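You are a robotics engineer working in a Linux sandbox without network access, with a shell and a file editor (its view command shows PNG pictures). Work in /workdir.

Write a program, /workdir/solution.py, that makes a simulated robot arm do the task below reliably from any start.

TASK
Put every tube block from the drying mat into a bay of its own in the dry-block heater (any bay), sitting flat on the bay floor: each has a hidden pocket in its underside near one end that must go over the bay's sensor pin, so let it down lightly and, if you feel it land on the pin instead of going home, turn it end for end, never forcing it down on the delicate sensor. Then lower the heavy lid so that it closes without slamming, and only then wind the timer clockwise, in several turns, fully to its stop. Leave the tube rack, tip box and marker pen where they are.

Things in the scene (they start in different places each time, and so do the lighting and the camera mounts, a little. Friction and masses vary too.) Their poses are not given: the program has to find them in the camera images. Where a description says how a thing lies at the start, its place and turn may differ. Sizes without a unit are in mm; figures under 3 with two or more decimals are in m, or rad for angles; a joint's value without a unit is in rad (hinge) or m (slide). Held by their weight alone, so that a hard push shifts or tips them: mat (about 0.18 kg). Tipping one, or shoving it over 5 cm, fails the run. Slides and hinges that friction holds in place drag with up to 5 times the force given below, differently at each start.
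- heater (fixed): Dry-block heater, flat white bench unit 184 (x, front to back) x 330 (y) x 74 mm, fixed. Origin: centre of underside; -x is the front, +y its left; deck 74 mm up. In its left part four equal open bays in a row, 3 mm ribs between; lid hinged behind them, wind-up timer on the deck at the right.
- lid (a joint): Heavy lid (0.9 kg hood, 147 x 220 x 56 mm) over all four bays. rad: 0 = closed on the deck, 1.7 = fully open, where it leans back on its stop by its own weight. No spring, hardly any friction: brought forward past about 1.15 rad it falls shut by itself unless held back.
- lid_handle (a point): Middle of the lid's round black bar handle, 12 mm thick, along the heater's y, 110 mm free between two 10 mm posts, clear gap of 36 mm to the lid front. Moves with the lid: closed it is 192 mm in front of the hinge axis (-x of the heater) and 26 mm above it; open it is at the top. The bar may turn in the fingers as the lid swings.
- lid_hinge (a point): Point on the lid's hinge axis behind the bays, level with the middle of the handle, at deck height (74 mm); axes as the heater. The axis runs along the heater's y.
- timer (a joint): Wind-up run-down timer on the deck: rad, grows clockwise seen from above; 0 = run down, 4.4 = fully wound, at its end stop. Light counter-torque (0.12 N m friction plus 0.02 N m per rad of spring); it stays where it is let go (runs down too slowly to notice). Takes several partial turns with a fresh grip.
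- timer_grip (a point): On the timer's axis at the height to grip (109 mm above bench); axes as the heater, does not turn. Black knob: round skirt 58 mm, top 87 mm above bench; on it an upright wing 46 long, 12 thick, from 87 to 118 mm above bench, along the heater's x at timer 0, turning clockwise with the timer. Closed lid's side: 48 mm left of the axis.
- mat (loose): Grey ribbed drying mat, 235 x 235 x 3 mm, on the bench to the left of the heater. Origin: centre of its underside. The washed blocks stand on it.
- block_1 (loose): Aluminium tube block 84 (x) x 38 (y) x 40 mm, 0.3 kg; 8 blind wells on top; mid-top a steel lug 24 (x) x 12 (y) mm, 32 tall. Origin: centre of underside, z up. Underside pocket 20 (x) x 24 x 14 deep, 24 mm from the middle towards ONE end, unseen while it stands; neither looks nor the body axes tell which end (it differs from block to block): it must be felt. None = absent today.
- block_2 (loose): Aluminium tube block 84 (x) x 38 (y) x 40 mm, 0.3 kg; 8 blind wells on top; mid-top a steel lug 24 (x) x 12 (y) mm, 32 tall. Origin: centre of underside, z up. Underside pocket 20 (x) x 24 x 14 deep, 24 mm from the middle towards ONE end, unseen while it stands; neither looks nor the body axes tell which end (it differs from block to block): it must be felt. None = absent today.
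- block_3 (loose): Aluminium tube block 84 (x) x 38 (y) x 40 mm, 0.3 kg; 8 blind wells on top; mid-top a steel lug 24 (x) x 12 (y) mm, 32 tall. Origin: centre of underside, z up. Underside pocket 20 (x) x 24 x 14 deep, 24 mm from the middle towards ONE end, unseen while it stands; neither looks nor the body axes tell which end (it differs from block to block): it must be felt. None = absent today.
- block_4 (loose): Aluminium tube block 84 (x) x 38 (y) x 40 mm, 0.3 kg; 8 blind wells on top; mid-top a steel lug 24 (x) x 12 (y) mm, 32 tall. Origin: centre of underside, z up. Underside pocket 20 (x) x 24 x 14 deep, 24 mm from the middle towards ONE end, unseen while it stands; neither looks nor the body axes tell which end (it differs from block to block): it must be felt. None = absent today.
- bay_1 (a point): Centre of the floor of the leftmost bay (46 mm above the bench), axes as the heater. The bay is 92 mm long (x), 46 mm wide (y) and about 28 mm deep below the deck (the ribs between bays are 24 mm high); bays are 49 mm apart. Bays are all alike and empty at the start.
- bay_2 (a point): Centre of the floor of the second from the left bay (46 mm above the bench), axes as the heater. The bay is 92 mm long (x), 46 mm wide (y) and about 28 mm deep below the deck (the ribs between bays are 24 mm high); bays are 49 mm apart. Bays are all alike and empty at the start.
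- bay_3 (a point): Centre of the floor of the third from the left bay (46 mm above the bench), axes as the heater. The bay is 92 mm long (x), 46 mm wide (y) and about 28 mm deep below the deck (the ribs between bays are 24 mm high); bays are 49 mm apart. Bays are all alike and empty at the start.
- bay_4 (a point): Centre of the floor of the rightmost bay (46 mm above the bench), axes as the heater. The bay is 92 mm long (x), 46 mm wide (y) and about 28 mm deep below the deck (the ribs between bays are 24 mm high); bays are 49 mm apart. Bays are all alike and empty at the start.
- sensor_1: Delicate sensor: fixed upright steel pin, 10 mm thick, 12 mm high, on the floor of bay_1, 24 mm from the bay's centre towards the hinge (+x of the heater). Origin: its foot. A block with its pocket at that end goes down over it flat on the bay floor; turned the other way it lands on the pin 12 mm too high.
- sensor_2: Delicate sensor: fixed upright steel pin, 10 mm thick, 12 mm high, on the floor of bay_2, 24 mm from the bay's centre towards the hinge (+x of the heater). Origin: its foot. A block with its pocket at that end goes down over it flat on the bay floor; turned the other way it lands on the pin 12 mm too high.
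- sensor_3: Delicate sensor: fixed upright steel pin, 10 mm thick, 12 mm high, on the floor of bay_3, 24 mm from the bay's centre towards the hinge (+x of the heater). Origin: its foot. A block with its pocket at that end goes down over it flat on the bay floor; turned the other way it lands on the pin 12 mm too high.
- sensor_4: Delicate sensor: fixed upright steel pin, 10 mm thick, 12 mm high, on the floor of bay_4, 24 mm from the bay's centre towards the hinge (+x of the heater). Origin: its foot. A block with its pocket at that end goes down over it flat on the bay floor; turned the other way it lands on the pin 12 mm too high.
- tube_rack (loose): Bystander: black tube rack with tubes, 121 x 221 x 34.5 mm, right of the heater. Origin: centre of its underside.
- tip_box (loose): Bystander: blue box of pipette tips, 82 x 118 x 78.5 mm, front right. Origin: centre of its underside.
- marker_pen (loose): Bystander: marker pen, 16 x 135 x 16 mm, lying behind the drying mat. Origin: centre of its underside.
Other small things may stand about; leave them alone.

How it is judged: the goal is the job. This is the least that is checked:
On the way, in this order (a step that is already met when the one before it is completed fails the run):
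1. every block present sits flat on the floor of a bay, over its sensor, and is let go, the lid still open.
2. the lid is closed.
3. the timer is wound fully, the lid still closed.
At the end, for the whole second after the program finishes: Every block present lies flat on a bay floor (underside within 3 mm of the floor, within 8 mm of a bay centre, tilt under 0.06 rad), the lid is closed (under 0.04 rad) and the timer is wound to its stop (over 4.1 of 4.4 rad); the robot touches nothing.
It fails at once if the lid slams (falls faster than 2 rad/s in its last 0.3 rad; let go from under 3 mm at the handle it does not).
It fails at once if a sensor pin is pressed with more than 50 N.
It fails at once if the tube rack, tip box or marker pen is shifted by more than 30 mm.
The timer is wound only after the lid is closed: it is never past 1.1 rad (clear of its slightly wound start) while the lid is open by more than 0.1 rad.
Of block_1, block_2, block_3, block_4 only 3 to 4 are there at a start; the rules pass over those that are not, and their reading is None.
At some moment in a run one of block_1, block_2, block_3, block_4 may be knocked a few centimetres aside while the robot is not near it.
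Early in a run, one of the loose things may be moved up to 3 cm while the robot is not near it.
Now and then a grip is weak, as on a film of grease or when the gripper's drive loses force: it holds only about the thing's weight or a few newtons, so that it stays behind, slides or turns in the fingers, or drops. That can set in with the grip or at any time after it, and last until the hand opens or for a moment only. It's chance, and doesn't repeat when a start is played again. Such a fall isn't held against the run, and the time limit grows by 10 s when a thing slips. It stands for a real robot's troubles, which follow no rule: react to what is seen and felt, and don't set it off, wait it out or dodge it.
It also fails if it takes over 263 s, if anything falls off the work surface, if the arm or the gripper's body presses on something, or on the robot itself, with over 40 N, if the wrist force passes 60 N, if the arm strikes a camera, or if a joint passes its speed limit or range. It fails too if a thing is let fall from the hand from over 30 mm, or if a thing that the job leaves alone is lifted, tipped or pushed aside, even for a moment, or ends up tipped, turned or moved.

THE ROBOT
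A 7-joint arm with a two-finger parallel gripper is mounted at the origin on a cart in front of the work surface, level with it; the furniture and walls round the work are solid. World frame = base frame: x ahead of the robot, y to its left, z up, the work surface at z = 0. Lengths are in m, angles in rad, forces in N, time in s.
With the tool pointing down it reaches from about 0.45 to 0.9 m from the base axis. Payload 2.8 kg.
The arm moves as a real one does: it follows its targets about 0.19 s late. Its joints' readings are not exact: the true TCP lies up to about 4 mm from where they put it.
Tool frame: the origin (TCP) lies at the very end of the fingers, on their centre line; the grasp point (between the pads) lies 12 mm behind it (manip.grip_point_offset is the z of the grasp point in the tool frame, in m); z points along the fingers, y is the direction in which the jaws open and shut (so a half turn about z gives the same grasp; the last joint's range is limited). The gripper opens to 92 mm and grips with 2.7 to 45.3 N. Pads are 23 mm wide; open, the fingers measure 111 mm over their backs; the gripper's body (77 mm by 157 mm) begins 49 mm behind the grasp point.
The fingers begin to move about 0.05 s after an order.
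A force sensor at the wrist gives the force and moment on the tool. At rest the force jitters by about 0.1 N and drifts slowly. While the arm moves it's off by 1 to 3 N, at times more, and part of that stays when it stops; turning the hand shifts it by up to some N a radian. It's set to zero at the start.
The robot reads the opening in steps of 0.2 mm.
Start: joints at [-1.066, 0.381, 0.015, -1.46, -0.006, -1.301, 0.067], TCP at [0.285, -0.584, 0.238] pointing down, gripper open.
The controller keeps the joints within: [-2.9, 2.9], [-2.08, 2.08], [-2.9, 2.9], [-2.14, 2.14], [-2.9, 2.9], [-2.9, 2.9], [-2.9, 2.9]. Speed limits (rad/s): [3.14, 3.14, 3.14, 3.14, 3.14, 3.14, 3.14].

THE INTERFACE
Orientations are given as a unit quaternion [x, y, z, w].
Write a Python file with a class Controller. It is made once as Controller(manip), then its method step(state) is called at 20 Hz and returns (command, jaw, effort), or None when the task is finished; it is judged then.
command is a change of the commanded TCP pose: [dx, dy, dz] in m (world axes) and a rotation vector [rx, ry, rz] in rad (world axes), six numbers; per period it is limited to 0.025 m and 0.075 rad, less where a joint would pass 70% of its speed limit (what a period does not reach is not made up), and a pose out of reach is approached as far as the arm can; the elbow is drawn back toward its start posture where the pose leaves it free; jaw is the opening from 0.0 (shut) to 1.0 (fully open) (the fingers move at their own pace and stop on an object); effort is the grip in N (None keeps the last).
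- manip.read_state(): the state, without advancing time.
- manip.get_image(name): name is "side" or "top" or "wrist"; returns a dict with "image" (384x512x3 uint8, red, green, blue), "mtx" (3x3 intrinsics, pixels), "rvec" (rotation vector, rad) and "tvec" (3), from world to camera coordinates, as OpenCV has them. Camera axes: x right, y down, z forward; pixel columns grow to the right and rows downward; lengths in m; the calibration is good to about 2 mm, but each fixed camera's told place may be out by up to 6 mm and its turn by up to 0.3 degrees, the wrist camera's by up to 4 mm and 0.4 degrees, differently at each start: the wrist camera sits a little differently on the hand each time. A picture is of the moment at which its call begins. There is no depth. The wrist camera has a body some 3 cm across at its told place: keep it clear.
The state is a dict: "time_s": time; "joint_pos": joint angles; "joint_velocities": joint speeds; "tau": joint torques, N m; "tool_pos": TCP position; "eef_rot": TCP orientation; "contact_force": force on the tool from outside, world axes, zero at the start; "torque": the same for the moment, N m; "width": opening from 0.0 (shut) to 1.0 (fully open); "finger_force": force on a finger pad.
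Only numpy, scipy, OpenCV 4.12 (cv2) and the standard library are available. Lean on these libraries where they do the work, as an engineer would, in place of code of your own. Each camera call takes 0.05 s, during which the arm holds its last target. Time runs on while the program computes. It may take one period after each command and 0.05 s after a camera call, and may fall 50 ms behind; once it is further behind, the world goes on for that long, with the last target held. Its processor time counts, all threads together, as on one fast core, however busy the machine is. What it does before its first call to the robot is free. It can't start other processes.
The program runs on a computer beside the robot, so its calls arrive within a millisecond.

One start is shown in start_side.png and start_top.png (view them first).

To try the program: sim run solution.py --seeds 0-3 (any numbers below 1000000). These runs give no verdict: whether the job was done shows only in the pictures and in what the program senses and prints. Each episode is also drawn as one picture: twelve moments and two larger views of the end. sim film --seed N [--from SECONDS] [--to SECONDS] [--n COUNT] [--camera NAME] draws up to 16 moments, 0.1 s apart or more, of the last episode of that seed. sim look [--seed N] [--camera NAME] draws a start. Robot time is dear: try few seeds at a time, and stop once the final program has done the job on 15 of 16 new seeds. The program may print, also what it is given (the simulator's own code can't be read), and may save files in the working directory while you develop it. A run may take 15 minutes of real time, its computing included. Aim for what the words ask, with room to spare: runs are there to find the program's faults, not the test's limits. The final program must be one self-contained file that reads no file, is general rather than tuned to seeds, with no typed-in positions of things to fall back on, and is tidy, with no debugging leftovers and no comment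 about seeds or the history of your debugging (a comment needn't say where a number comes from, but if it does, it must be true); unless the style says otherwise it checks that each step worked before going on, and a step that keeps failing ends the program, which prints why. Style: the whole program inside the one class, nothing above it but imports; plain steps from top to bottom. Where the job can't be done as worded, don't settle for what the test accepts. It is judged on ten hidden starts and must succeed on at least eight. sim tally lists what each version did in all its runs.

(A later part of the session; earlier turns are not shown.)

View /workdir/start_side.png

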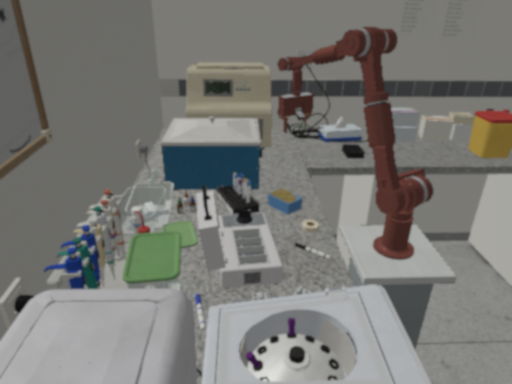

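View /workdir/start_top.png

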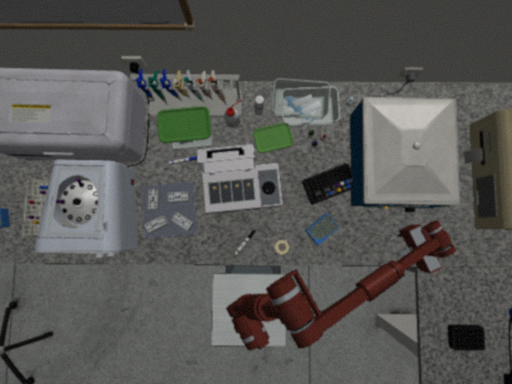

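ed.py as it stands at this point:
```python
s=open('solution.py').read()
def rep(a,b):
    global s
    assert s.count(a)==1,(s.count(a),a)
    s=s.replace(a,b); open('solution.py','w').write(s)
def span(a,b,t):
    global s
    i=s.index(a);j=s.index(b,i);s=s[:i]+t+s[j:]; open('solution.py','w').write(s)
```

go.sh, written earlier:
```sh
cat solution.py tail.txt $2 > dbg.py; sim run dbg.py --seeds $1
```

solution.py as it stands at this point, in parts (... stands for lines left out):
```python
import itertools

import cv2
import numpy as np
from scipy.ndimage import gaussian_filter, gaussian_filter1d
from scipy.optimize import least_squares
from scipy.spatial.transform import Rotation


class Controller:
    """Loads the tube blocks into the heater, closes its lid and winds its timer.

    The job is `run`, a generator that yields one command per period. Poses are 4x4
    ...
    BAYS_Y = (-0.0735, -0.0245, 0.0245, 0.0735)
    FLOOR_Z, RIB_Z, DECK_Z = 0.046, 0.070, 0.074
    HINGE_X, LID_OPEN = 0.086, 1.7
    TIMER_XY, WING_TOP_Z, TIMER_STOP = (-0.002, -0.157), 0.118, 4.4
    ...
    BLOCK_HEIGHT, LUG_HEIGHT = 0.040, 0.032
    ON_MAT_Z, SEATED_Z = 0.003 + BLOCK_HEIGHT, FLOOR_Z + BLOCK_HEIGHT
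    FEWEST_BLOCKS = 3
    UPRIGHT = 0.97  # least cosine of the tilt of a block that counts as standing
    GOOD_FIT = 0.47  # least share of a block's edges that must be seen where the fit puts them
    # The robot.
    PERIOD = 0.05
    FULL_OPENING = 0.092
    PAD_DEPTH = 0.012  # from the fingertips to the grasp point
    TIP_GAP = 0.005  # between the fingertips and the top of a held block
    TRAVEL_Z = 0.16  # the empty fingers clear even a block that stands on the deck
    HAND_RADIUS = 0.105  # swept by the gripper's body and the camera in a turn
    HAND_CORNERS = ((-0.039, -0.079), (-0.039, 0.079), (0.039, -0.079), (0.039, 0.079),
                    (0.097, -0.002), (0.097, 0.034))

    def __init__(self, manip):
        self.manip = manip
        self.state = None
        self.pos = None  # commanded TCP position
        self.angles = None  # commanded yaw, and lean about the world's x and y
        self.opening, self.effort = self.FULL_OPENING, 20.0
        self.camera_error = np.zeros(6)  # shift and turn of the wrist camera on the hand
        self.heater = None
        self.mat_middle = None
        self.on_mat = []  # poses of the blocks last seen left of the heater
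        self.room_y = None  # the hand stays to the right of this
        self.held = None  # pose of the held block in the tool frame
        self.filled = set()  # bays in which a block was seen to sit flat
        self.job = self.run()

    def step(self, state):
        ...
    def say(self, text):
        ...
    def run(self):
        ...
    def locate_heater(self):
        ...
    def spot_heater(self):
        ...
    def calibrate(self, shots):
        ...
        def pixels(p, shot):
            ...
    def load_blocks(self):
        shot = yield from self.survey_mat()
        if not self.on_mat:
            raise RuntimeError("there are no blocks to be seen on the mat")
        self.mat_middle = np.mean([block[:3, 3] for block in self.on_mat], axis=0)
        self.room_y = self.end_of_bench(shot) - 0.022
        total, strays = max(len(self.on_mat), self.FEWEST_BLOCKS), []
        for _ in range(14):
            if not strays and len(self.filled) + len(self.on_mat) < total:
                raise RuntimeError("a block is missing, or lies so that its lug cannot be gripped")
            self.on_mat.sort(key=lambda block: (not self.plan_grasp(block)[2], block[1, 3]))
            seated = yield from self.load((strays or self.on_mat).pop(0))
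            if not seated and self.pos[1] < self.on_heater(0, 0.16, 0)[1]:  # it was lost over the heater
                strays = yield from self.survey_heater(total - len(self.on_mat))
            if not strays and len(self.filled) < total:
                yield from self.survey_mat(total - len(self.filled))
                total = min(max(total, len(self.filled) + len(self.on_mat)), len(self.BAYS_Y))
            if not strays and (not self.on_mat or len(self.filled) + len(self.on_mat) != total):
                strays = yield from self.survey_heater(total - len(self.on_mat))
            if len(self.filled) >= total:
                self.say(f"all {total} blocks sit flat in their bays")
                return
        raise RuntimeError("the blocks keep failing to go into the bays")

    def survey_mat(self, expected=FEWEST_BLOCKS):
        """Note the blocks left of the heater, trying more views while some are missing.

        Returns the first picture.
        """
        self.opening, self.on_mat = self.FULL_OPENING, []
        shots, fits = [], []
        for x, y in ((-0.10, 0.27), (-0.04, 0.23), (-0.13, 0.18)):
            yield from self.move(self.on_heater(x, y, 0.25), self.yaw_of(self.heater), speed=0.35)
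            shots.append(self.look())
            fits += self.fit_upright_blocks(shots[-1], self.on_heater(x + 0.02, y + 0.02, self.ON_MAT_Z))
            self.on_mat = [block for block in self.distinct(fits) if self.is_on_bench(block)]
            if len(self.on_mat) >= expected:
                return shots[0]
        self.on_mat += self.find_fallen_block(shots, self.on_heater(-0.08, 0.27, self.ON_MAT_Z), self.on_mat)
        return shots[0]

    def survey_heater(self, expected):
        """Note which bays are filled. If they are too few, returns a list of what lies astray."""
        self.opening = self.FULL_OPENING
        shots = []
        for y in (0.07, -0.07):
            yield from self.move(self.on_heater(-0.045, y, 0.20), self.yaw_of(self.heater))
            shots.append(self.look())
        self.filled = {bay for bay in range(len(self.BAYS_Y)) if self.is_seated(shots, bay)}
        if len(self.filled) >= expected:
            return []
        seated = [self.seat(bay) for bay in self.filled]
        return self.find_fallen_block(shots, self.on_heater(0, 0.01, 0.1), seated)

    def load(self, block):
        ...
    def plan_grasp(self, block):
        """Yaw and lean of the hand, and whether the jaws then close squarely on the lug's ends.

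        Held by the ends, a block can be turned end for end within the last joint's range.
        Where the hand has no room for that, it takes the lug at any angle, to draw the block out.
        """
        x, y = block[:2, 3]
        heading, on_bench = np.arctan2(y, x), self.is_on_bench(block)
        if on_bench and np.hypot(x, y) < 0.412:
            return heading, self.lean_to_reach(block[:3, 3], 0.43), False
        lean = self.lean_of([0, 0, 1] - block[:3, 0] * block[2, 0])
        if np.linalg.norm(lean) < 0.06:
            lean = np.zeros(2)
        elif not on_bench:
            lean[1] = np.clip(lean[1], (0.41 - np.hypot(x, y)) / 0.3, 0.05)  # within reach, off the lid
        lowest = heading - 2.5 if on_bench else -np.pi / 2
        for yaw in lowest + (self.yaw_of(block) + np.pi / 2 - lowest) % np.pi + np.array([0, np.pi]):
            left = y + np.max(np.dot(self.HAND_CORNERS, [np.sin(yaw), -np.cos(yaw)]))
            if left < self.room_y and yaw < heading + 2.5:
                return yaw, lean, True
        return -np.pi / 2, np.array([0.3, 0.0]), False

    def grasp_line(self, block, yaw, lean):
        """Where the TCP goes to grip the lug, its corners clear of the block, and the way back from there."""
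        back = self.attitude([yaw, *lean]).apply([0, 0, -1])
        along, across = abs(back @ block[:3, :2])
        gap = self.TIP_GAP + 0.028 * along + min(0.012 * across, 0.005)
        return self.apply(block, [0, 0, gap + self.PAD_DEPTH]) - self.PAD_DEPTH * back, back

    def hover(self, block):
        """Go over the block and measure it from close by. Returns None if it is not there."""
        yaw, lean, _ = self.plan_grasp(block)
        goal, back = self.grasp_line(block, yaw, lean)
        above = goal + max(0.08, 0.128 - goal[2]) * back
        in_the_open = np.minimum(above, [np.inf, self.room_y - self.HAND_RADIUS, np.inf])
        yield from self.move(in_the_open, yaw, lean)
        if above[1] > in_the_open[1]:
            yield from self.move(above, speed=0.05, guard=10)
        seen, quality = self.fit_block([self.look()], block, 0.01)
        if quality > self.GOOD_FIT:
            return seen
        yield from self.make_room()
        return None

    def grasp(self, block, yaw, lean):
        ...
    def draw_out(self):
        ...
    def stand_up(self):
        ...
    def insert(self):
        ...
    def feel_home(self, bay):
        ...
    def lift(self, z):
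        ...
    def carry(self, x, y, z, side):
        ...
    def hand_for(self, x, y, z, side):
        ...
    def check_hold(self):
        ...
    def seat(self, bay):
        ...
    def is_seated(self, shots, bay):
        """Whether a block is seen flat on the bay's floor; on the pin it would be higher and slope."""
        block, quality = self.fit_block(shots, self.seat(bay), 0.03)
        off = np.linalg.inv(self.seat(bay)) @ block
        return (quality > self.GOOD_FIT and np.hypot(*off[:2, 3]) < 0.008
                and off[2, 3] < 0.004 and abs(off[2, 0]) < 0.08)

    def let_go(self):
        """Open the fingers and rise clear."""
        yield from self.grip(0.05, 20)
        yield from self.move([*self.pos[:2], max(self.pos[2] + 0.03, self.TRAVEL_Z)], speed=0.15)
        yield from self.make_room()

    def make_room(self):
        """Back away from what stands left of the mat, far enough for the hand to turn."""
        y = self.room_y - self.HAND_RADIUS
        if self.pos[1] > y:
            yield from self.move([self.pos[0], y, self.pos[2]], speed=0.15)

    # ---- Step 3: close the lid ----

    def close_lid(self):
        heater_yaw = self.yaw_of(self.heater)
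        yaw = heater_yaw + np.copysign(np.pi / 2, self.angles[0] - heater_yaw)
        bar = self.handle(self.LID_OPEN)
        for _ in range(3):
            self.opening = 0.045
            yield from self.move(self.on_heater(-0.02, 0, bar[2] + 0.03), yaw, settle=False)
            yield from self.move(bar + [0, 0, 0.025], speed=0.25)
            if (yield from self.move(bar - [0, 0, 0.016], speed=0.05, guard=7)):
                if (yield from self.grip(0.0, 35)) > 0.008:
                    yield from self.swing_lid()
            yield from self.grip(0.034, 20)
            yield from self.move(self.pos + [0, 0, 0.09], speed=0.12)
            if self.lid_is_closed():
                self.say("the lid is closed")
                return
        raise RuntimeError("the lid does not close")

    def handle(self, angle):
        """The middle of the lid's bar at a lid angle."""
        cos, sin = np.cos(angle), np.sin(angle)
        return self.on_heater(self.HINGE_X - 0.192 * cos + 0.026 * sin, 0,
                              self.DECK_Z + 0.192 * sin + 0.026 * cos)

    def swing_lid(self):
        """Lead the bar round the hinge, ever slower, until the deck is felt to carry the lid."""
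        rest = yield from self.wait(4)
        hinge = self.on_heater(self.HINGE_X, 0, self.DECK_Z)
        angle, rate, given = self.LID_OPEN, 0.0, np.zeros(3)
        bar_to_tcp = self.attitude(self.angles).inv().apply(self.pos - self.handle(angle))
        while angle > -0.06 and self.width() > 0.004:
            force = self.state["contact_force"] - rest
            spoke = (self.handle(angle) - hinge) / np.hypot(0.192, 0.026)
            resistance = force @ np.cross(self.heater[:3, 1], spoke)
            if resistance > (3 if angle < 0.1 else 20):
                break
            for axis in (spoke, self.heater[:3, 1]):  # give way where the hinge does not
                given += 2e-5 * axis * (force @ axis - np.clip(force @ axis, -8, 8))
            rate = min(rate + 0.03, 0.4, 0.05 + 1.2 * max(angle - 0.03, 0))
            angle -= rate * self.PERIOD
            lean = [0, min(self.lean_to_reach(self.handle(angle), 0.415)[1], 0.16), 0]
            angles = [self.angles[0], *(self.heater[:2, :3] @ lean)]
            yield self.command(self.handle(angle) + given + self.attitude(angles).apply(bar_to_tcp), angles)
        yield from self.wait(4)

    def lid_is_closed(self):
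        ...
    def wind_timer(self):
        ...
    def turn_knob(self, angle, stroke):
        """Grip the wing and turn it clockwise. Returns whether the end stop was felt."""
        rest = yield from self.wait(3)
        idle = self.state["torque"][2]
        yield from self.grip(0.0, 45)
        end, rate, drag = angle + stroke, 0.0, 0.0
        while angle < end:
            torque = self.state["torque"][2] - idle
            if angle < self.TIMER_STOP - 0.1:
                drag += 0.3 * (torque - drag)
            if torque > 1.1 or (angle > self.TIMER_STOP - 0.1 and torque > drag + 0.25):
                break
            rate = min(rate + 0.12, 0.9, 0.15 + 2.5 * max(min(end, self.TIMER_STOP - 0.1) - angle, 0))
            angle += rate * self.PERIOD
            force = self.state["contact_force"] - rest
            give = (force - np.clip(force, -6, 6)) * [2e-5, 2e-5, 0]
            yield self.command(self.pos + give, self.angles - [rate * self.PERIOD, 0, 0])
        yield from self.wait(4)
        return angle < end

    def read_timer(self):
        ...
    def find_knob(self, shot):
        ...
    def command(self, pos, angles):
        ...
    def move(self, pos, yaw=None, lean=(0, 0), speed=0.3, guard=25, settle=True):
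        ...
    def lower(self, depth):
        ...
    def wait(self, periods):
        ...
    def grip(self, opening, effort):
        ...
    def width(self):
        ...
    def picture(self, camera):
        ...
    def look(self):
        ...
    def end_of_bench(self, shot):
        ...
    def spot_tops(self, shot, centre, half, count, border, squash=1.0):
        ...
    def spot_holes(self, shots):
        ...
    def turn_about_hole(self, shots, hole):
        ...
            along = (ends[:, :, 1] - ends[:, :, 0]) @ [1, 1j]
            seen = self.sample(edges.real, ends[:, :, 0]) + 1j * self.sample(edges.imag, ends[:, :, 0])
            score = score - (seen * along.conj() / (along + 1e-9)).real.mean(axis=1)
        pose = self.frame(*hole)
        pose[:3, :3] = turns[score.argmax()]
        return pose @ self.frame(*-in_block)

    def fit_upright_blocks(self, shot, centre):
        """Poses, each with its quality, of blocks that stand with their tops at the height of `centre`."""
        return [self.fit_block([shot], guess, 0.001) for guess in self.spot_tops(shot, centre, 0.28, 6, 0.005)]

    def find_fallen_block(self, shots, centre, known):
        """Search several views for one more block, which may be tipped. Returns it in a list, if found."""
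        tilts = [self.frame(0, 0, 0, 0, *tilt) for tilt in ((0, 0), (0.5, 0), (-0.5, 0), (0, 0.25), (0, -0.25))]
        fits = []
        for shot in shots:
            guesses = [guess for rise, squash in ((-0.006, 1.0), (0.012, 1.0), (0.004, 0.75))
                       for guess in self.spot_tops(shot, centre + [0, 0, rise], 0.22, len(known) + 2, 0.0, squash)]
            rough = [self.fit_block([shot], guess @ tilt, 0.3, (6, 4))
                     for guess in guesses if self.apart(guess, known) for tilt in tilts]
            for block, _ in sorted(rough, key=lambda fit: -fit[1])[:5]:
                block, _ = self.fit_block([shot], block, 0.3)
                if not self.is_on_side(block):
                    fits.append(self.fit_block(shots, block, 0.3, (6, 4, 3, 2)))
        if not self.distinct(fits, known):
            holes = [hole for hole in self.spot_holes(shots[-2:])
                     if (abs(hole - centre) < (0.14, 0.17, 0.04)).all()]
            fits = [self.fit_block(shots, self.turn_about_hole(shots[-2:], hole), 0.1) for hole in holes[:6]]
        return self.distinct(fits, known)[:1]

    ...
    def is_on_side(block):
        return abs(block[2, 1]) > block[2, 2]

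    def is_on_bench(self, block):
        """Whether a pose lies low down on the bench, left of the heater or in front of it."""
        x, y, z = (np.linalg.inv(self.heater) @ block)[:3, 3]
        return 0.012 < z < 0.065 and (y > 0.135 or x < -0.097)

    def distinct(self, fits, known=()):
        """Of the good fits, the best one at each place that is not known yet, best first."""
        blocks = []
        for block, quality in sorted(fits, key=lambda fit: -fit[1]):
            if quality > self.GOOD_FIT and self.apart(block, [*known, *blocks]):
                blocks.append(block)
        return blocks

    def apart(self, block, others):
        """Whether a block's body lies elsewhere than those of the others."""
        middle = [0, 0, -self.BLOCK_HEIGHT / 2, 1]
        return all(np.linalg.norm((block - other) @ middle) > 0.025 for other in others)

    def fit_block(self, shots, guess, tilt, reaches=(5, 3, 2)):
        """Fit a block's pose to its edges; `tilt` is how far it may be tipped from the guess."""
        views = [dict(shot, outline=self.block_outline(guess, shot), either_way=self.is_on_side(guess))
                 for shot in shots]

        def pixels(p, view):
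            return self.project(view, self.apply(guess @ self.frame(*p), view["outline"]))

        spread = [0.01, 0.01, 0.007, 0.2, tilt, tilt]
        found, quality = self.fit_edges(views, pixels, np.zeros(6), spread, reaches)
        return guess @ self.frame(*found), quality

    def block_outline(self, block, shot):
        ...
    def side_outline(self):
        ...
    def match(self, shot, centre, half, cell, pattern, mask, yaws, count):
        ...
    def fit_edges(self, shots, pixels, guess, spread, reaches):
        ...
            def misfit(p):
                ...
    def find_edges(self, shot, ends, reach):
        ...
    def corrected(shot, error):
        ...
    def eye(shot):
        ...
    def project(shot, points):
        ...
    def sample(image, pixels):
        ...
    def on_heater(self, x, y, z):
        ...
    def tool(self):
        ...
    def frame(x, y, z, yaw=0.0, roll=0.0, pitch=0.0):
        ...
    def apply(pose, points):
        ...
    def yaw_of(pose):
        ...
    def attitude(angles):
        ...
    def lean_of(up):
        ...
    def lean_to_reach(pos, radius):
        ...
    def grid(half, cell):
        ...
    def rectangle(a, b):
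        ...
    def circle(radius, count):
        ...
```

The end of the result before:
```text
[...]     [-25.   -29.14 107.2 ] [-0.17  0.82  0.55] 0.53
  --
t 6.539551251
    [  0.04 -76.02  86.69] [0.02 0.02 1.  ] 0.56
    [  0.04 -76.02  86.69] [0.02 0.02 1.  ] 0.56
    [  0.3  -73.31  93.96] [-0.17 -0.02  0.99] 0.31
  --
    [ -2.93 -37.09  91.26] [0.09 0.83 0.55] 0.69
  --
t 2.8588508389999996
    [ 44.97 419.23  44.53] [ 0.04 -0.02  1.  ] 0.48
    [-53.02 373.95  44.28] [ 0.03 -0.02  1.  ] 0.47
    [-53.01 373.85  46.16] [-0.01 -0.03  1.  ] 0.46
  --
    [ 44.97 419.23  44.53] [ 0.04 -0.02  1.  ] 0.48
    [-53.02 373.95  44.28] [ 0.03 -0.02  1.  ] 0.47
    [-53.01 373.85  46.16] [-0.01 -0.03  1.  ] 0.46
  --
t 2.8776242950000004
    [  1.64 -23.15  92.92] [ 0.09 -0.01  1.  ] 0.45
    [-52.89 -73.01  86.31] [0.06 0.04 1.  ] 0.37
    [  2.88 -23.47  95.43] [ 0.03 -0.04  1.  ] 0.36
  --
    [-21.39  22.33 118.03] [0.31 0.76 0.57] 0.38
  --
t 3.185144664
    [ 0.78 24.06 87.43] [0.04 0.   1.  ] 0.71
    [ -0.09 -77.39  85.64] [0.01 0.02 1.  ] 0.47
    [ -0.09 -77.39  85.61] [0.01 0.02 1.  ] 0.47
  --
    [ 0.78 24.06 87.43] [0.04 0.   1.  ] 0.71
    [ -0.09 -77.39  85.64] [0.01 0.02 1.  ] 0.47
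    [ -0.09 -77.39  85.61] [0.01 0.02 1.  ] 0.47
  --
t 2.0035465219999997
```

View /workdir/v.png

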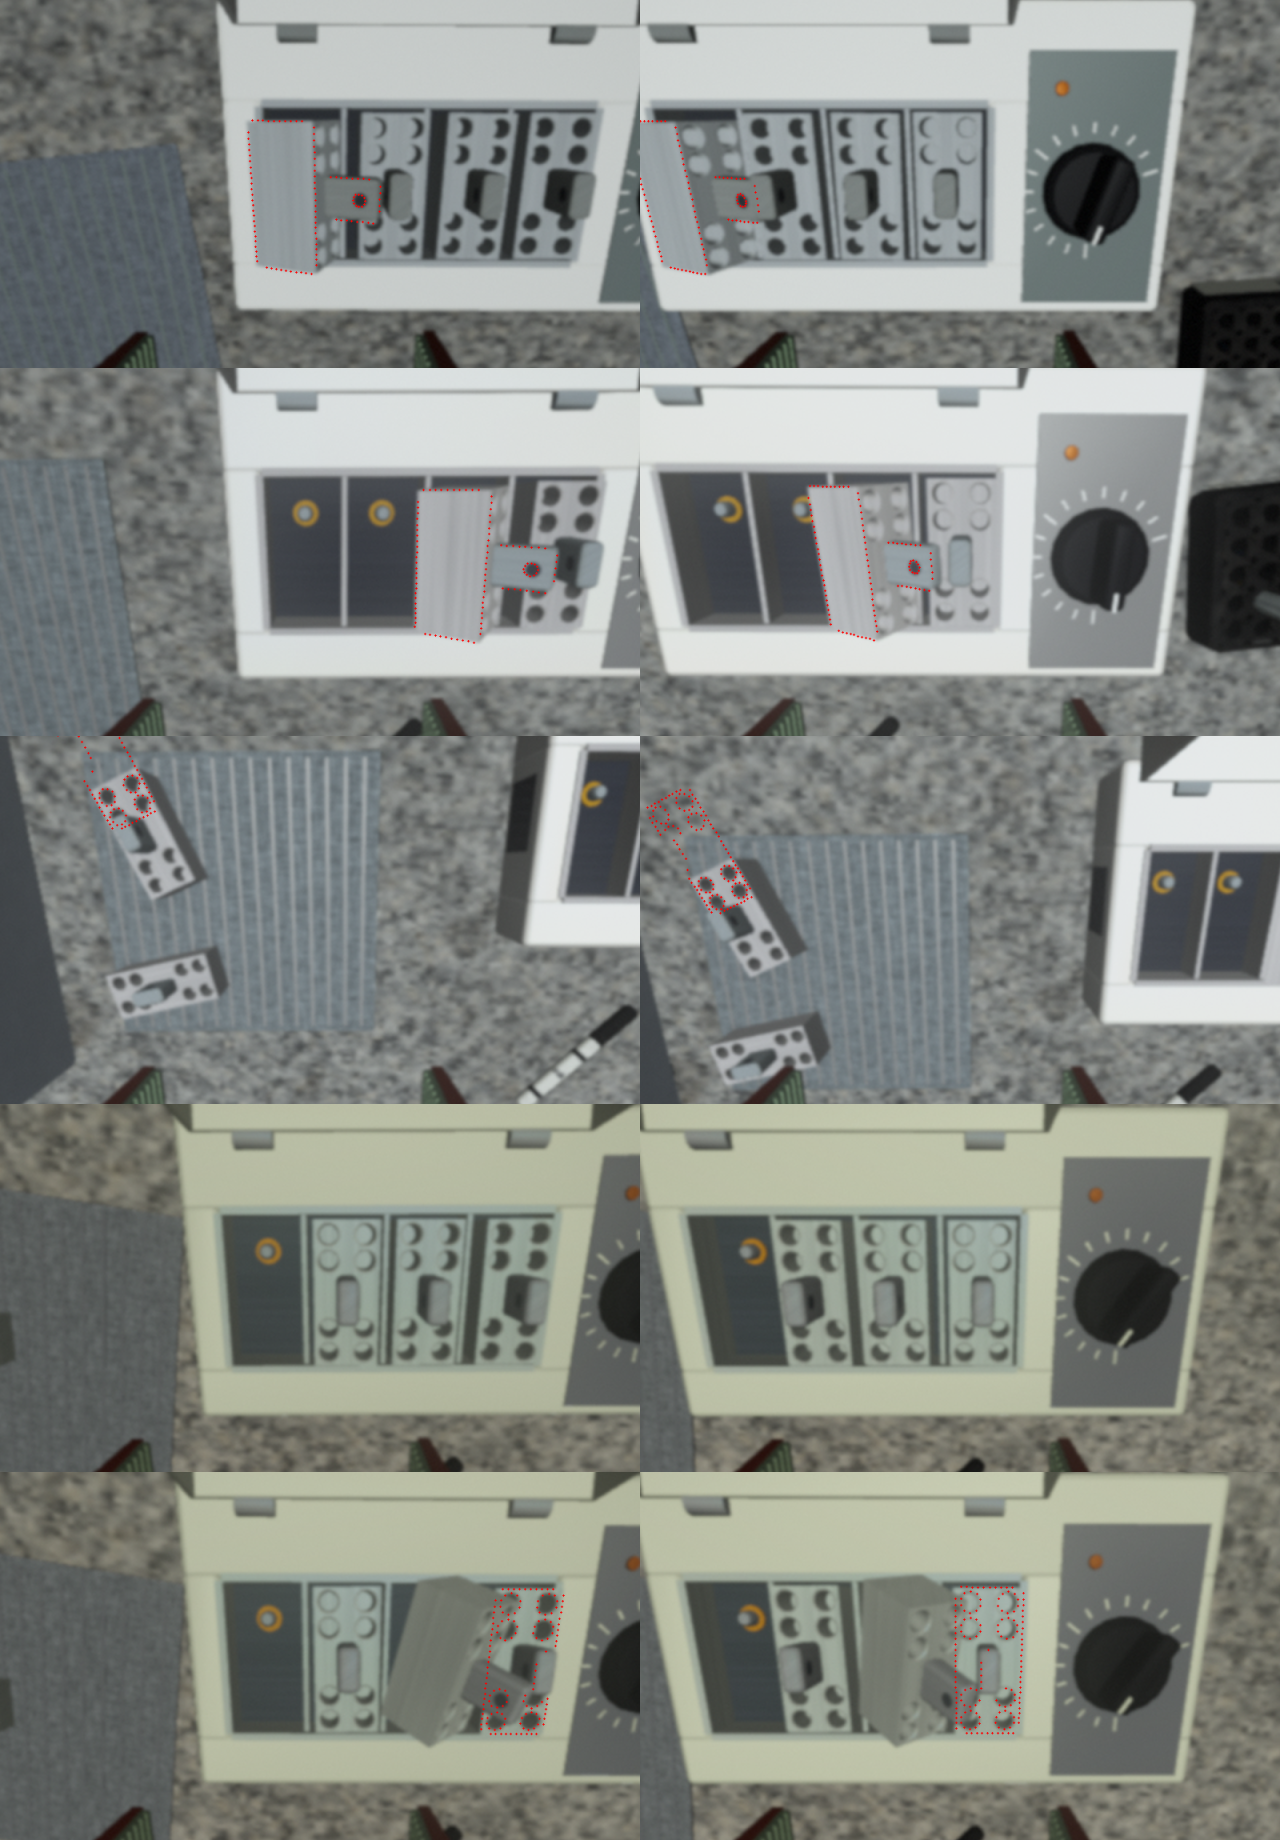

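```bash
cd /workdir; python3 - <<'E'
from ed import *
span("    def distinct(","    def fit_block(",'''    def distinct(self, fits, known=()):
        """Of the good fits, the best one at each place that is not known yet, best first."""
        blocks = []
        for block, quality in sorted(fits, key=lambda fit: -fit[1]):
            needed = 0.6 if self.is_on_side(block) else self.GOOD_FIT  # a plain side fits more things
            if quality > needed and self.apart(block, [*known, *blocks]):
                blocks.append(block)
        return blocks

    def apart(self, block, others):
        """Whether a block's body is clear of those of the others."""
        core = [(x, 0, -self.BLOCK_HEIGHT / 2) for x in (-0.027, 0, 0.027)]
        return all(cdist(self.apply(block, core), self.apply(other, core)).min() > 0.022 for other in others)

''')
rep("from scipy.spatial.transform","from scipy.spatial.distance import cdist\nfrom scipy.spatial.transform")
rep('''        return (quality > self.GOOD_FIT and np.hypot(*off[:2, 3]) < 0.008
                and off[2, 3] < 0.004 and abs(off[2, 0]) < 0.08)''','''        needed = 0.3 if bay in self.filled else self.GOOD_FIT  # one seen before may be partly hidden now
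        return quality > needed and np.hypot(*off[:2, 3]) < 0.008 and off[2, 3] < 0.004 and abs(off[2, 0]) < 0.08''')
rep('''        gap = self.TIP_GAP + 0.028 * along + min(0.012 * across, 0.005)
        return self.apply(block, [0, 0, gap + self.PAD_DEPTH]) - self.PAD_DEPTH * back, back
''','''        on_lug = self.apply(block, [0, 0, self.TIP_GAP + self.PAD_DEPTH + 0.028 * along])
        return on_lug - (self.PAD_DEPTH - min(0.012 * across, 0.005)) * back, back
''')
E
cat > inj2.txt <<'E'
Controller.did0=Controller.fl0=Controller.fl1=Controller.fl2=Controller.fl3=1
_f=Controller.feel_home
def f(self,bay):
    g=_f(self,bay); yield next(g)
    if self.trig is not None: self.trig=self.BAYS_Y[bay]+.032
    return (yield from g)
Controller.feel_home=f
E
bash go.sh 9 "inj.txt inj2.txt"
```

```text
seed 9: ran (186.56 s, 7.21 s of it while the program computed)
  peaks (forces smoothed over 0.04 s; joint_speed as a share of its limit): {'wrist_N': 8.05, 'joint_speed': 0.64}
  printed:
    TAG 27649
      7.0 s  heater at [0.488 0.008 0.078], 99% of its rims fit
       wall 0.497 [0.401 0.341 0.042]
     20.9 s  landed 10.8 mm above the floor of bay 4
     30.3 s  landed -1.3 mm above the floor of bay 4
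     42.0 s     DROP at y 0.007
     42.6 s  the block has slipped
     46.9 s     load [ -5. -43.  97.] up [0.2  0.76 0.62]
     54.0 s  standing a tipped block up on the mat
     78.5 s  landed 10.7 mm above the floor of bay 3
     87.9 s  landed -1.1 mm above the floor of bay 3
     97.2 s  drawing a block out to where the hand has room
    112.3 s     DROP at y 0.057
    112.9 s  the block has slipped
    117.2 s     load [-7. 27. 95.] up [0.21 0.   0.98]
    128.5 s  landed 10.8 mm above the floor of bay 2
    137.8 s  landed -0.8 mm above the floor of bay 2
    154.5 s     DROP at y 0.105
    155.1 s  the block has slipped
    159.5 s     load [-7. 76. 95.] up [ 0.21 -0.01  0.98]
    170.9 s  landed 11.1 mm above the floor of bay 1
    180.4 s  landed -0.5 mm above the floor of bay 1
    185.1 s  all 4 blocks sit flat in their bays
    185.1 s  stopped: test over
seed 9 drawn, picture: /workdir/pics/film_23_9.png
1 run
```

```bash
cd /workdir; python3 - <<'E'
from ed import *
rep("        shot = yield from self.survey_mat()\n","        shots = yield from self.survey_mat(len(self.BAYS_Y))\n")
rep("self.end_of_bench(shot) -","self.end_of_bench(shots[0]) -")
rep('''                yield from self.survey_mat(total - len(self.filled))
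''','''                shots = yield from self.survey_mat(total - len(self.filled))
                if len(self.filled) + len(self.on_mat) < total:
                    beside_heater = self.on_heater(-0.08, 0.27, self.ON_MAT_Z)
                    self.on_mat += self.find_fallen_block(shots, beside_heater, self.on_mat)
''')
span("    def survey_mat(","    def survey_heater(",'''    def survey_mat(self, expected):
        """Note the blocks left of the heater, trying more views while too few show. Returns the pictures."""
        self.opening, self.on_mat = self.FULL_OPENING, []
        shots = []
        for x, y in ((-0.10, 0.27), (-0.04, 0.23), (-0.13, 0.18)):
            yield from self.move(self.on_heater(x, y, 0.25), self.yaw_of(self.heater), speed=0.35)
            shots.append(self.look())
            blocks = self.find_upright_blocks(shots[-1], self.on_heater(x + 0.02, y + 0.02, self.ON_MAT_Z))
            self.on_mat = max(blocks, self.on_mat, key=len)
            if len(self.on_mat) >= expected:
                break
        return shots

''')
span("    def fit_upright_blocks(","    def find_fallen_block(",'''    def find_upright_blocks(self, shot, centre):
        """The poses of the blocks that stand on the mat or bench round `centre`."""
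        fits = [self.fit_block([shot], guess, 0.001) for guess in self.spot_tops(shot, centre, 0.28, 7, 0.005)]
        return [block for block in self.distinct(fits) if self.is_on_bench(block)]

''')
span("            left = y + np.max(","    def grasp_line(",'''            if yaw < heading + 2.5 and (not on_bench or self.hand_fits(x, y, yaw)):
                return yaw, lean, True
        side = 1 if y < self.mat_middle[1] else -1  # narrow side first, leaning away over the mat
        return side * np.pi / 2, np.array([-0.3 * side, 0.0]), False

    def hand_fits(self, x, y, yaw):
        """Whether the upright hand is clear of the open lid and of what stands left of the mat."""
        body, camera = self.rectangle(0.04, 0.08), self.rectangle(0.018, 0.018) + [0.079, -0.016, 0]
        outline = self.apply(self.frame(x, y, 0, yaw), np.vstack([body, camera]).reshape(-1, 3))
        by_heater = self.apply(np.linalg.inv(self.heater), outline)
        in_lid = (by_heater[:, 0] > self.HINGE_X - 0.005) & (by_heater[:, 1] < 0.122)
        return outline[:, 1].max() < self.room_y and not in_lid.any()

    def in_the_open(self, pos):
        """The nearest place where the hand can turn freely: in front of the lid, right of the wall."""
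        behind_bays = max(self.apply(np.linalg.inv(self.heater), pos)[0], 0)
        x, y, z = pos - behind_bays * self.heater[:3, 0]
        return np.array([x, min(y, self.room_y - self.HAND_RADIUS), z])

''')
span("    HAND_CORNERS","\n    def __init__","")
span("        in_the_open = np.minimum","        seen, quality = self.fit_block([self.look()], block, 0.01)",'''        yield from self.move(self.in_the_open(above), yaw, lean)
        if np.linalg.norm(above - self.pos) > 0.005:
            yield from self.move(above, speed=0.05, guard=10)
''')
span("    def make_room(","    # ---- Step 3",'''    def make_room(self):
        """Back away to where the hand can turn, if it is not there already."""
        pos = self.in_the_open(self.pos)
        if np.linalg.norm(pos - self.pos) > 0.005:
            yield from self.move(pos, speed=0.15)

''')
span("    def close_lid(","    def handle(",'''    def close_lid(self):
        heater_yaw = self.yaw_of(self.heater)
        yaw = heater_yaw + np.copysign(np.pi / 2, self.angles[0] - heater_yaw)
        bar = self.handle(self.LID_OPEN)
        for _ in range(3):
            self.opening = 0.045
            yield from self.move(self.on_heater(-0.02, 0, bar[2] + 0.03), yaw)
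            yield from self.move(bar + [0, 0, 0.025], speed=0.25)
            reached = yield from self.move(bar - [0, 0, 0.016], speed=0.05, guard=7)
            if reached and (yield from self.grip(0.0, 35)) > 0.008:
                yield from self.swing_lid()
            yield from self.grip(0.034, 20)
            yield from self.move(self.pos + [0, 0, 0.09], speed=0.12)
            yield from self.move([*self.handle(0)[:2], self.pos[2]], speed=0.2)
            if self.lid_is_closed():
                self.say("the lid is closed")
                return
        raise RuntimeError("the lid does not close")

''')
rep("angle, rate, given = self.LID_OPEN, 0.0, np.zeros(3)","angle, rate, drag, given = self.LID_OPEN, 0.0, 0.0, np.zeros(3)")
rep('''            if resistance > (3 if angle < 0.1 else 20):
                break
''','''            if angle > 0.06:
                drag += 0.15 * (resistance - drag)
            if angle < 0.02 and resistance > drag + 5:
                break
            if resistance > 25:
                raise RuntimeError(f"something holds the lid open by {angle:.2f} rad")
''')
rep("end, rate, drag = angle + stroke, 0.0, 0.0\n        while angle < end:","end, rate, drag, at_stop = angle + stroke, 0.0, 0.55, False\n        while angle < end and self.width() < 0.02:")
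rep('''            if torque > 1.1 or (angle > self.TIMER_STOP - 0.1 and torque > drag + 0.25):
                break
''','''            at_stop = torque > 1.1 or (angle > self.TIMER_STOP - 0.1 and torque > drag + 0.25)
            if at_stop:
                break
''')
rep("        return angle < end\n","        return at_stop\n")
E
cat > inj3.txt <<'E'

B4=Controller
class Controller(B4):
    n=0
    def draw_out(self):
        self.n+=1
        yield from super().draw_out()
    def plan_grasp(self,b):
        x,y=b[:2,3]
        if self.n==0: return np.arctan2(y,x), self.lean_to_reach(b[:3,3],np.hypot(x,y)+.06), False
        if self.n==1: return np.pi/2, np.array([-.3,0]), False
        return super().plan_grasp(b)
E
bash go.sh 10 inj3.txt; bash go.sh 1; bash go.sh 7
```

```text
seed 10: ran (175.82 s, 1.92 s of it while the program computed)
  peaks (forces smoothed over 0.04 s; joint_speed as a share of its limit): {'wrist_N': 12.37, 'joint_speed': 0.62}
  printed:
    TAG 46083
      6.9 s  heater at [ 0.509  0.037 -0.061], 100% of its rims fit
       wall 0.498 [0.409 0.358 0.043]
     13.5 s  drawing a block out to where the hand has room
     25.8 s  drawing a block out to where the hand has room
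     45.2 s  landed -0.3 mm above the floor of bay 4
     60.9 s  landed 0.0 mm above the floor of bay 3
     71.0 s  drawing a block out to where the hand has room
     89.8 s  landed 11.0 mm above the floor of bay 2
     99.1 s  landed 0.2 mm above the floor of bay 2
    109.7 s  drawing a block out to where the hand has room
    129.9 s  landed -0.4 mm above the floor of bay 1
    134.6 s  all 4 blocks sit flat in their bays
    147.2 s     lid [ -1.9   0.2 -20.3] q [ 0.6   0.18 -0.42 -2.13  0.11 -0.88 -1.4 ] w 0.0115
    149.8 s  the lid is closed
    152.0 s  the timer reads 0.39 rad
    158.5 s  the timer reads 1.88 rad
    167.5 s  the timer reads 3.38 rad
    174.4 s  the timer reads 4.41 rad
    174.4 s  finished
seed 10 drawn, picture: /workdir/pics/film_24_10.png
1 run
seed 1: ran (150.86 s, 1.26 s of it while the program computed)
  peaks (forces smoothed over 0.04 s; joint_speed as a share of its limit): {'wrist_N': 13.63, 'joint_speed': 0.63}
  printed:
    TAG 34934
      6.9 s  heater at [0.482 0.071 0.116], 100% of its rims fit
       wall 0.495 [0.399 0.335 0.042]
     21.0 s  landed 10.8 mm above the floor of bay 4
     30.8 s  landed -0.7 mm above the floor of bay 4
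     46.0 s  landed 11.2 mm above the floor of bay 3
     55.4 s  landed -0.5 mm above the floor of bay 3
     73.7 s  landed -0.4 mm above the floor of bay 2
     84.4 s  drawing a block out to where the hand has room
    106.1 s  landed -0.6 mm above the floor of bay 1
    110.8 s  all 4 blocks sit flat in their bays
    122.6 s     lid [ -2.9  -0.1 -15.8] q [ 0.67  0.18 -0.44 -2.13  0.11 -0.97 -1.52] w 0.0115
    125.1 s  the lid is closed
    127.3 s  the timer reads 0.58 rad
    133.8 s  the timer reads 2.07 rad
    142.5 s  the timer reads 3.57 rad
    149.4 s  the timer reads 4.41 rad
    149.4 s  finished
seed 1 drawn, picture: /workdir/pics/film_25_1.png
1 run
seed 7: ran (133.43 s, 1.03 s of it while the program computed)
  peaks (forces smoothed over 0.04 s; joint_speed as a share of its limit): {'wrist_N': 16.16, 'joint_speed': 0.61}
  printed:
    TAG 60198
      6.9 s  heater at [ 0.578 -0.1   -0.041], 100% of its rims fit
       wall 0.495 [0.485 0.179 0.043]
     21.1 s  landed -1.2 mm above the floor of bay 4
     36.9 s  landed -0.8 mm above the floor of bay 3
     52.3 s  landed 10.7 mm above the floor of bay 2
     62.5 s  landed -0.7 mm above the floor of bay 2
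     77.0 s  landed 10.4 mm above the floor of bay 1
     87.2 s  landed -0.7 mm above the floor of bay 1
     91.9 s  all 4 blocks sit flat in their bays
    104.2 s     lid [ -1.4   1.5 -17.2] q [-0.04  0.23 -0.08 -2.03  0.03 -0.88 -1.67] w 0.0115
    106.8 s  the lid is closed
    109.0 s  the timer reads 0.30 rad
    115.4 s  the timer reads 1.79 rad
    125.2 s  the timer reads 3.30 rad
    132.1 s  the timer reads 4.41 rad
    132.1 s  finished
seed 7 drawn, picture: /workdir/pics/film_26_7.png
1 run
```

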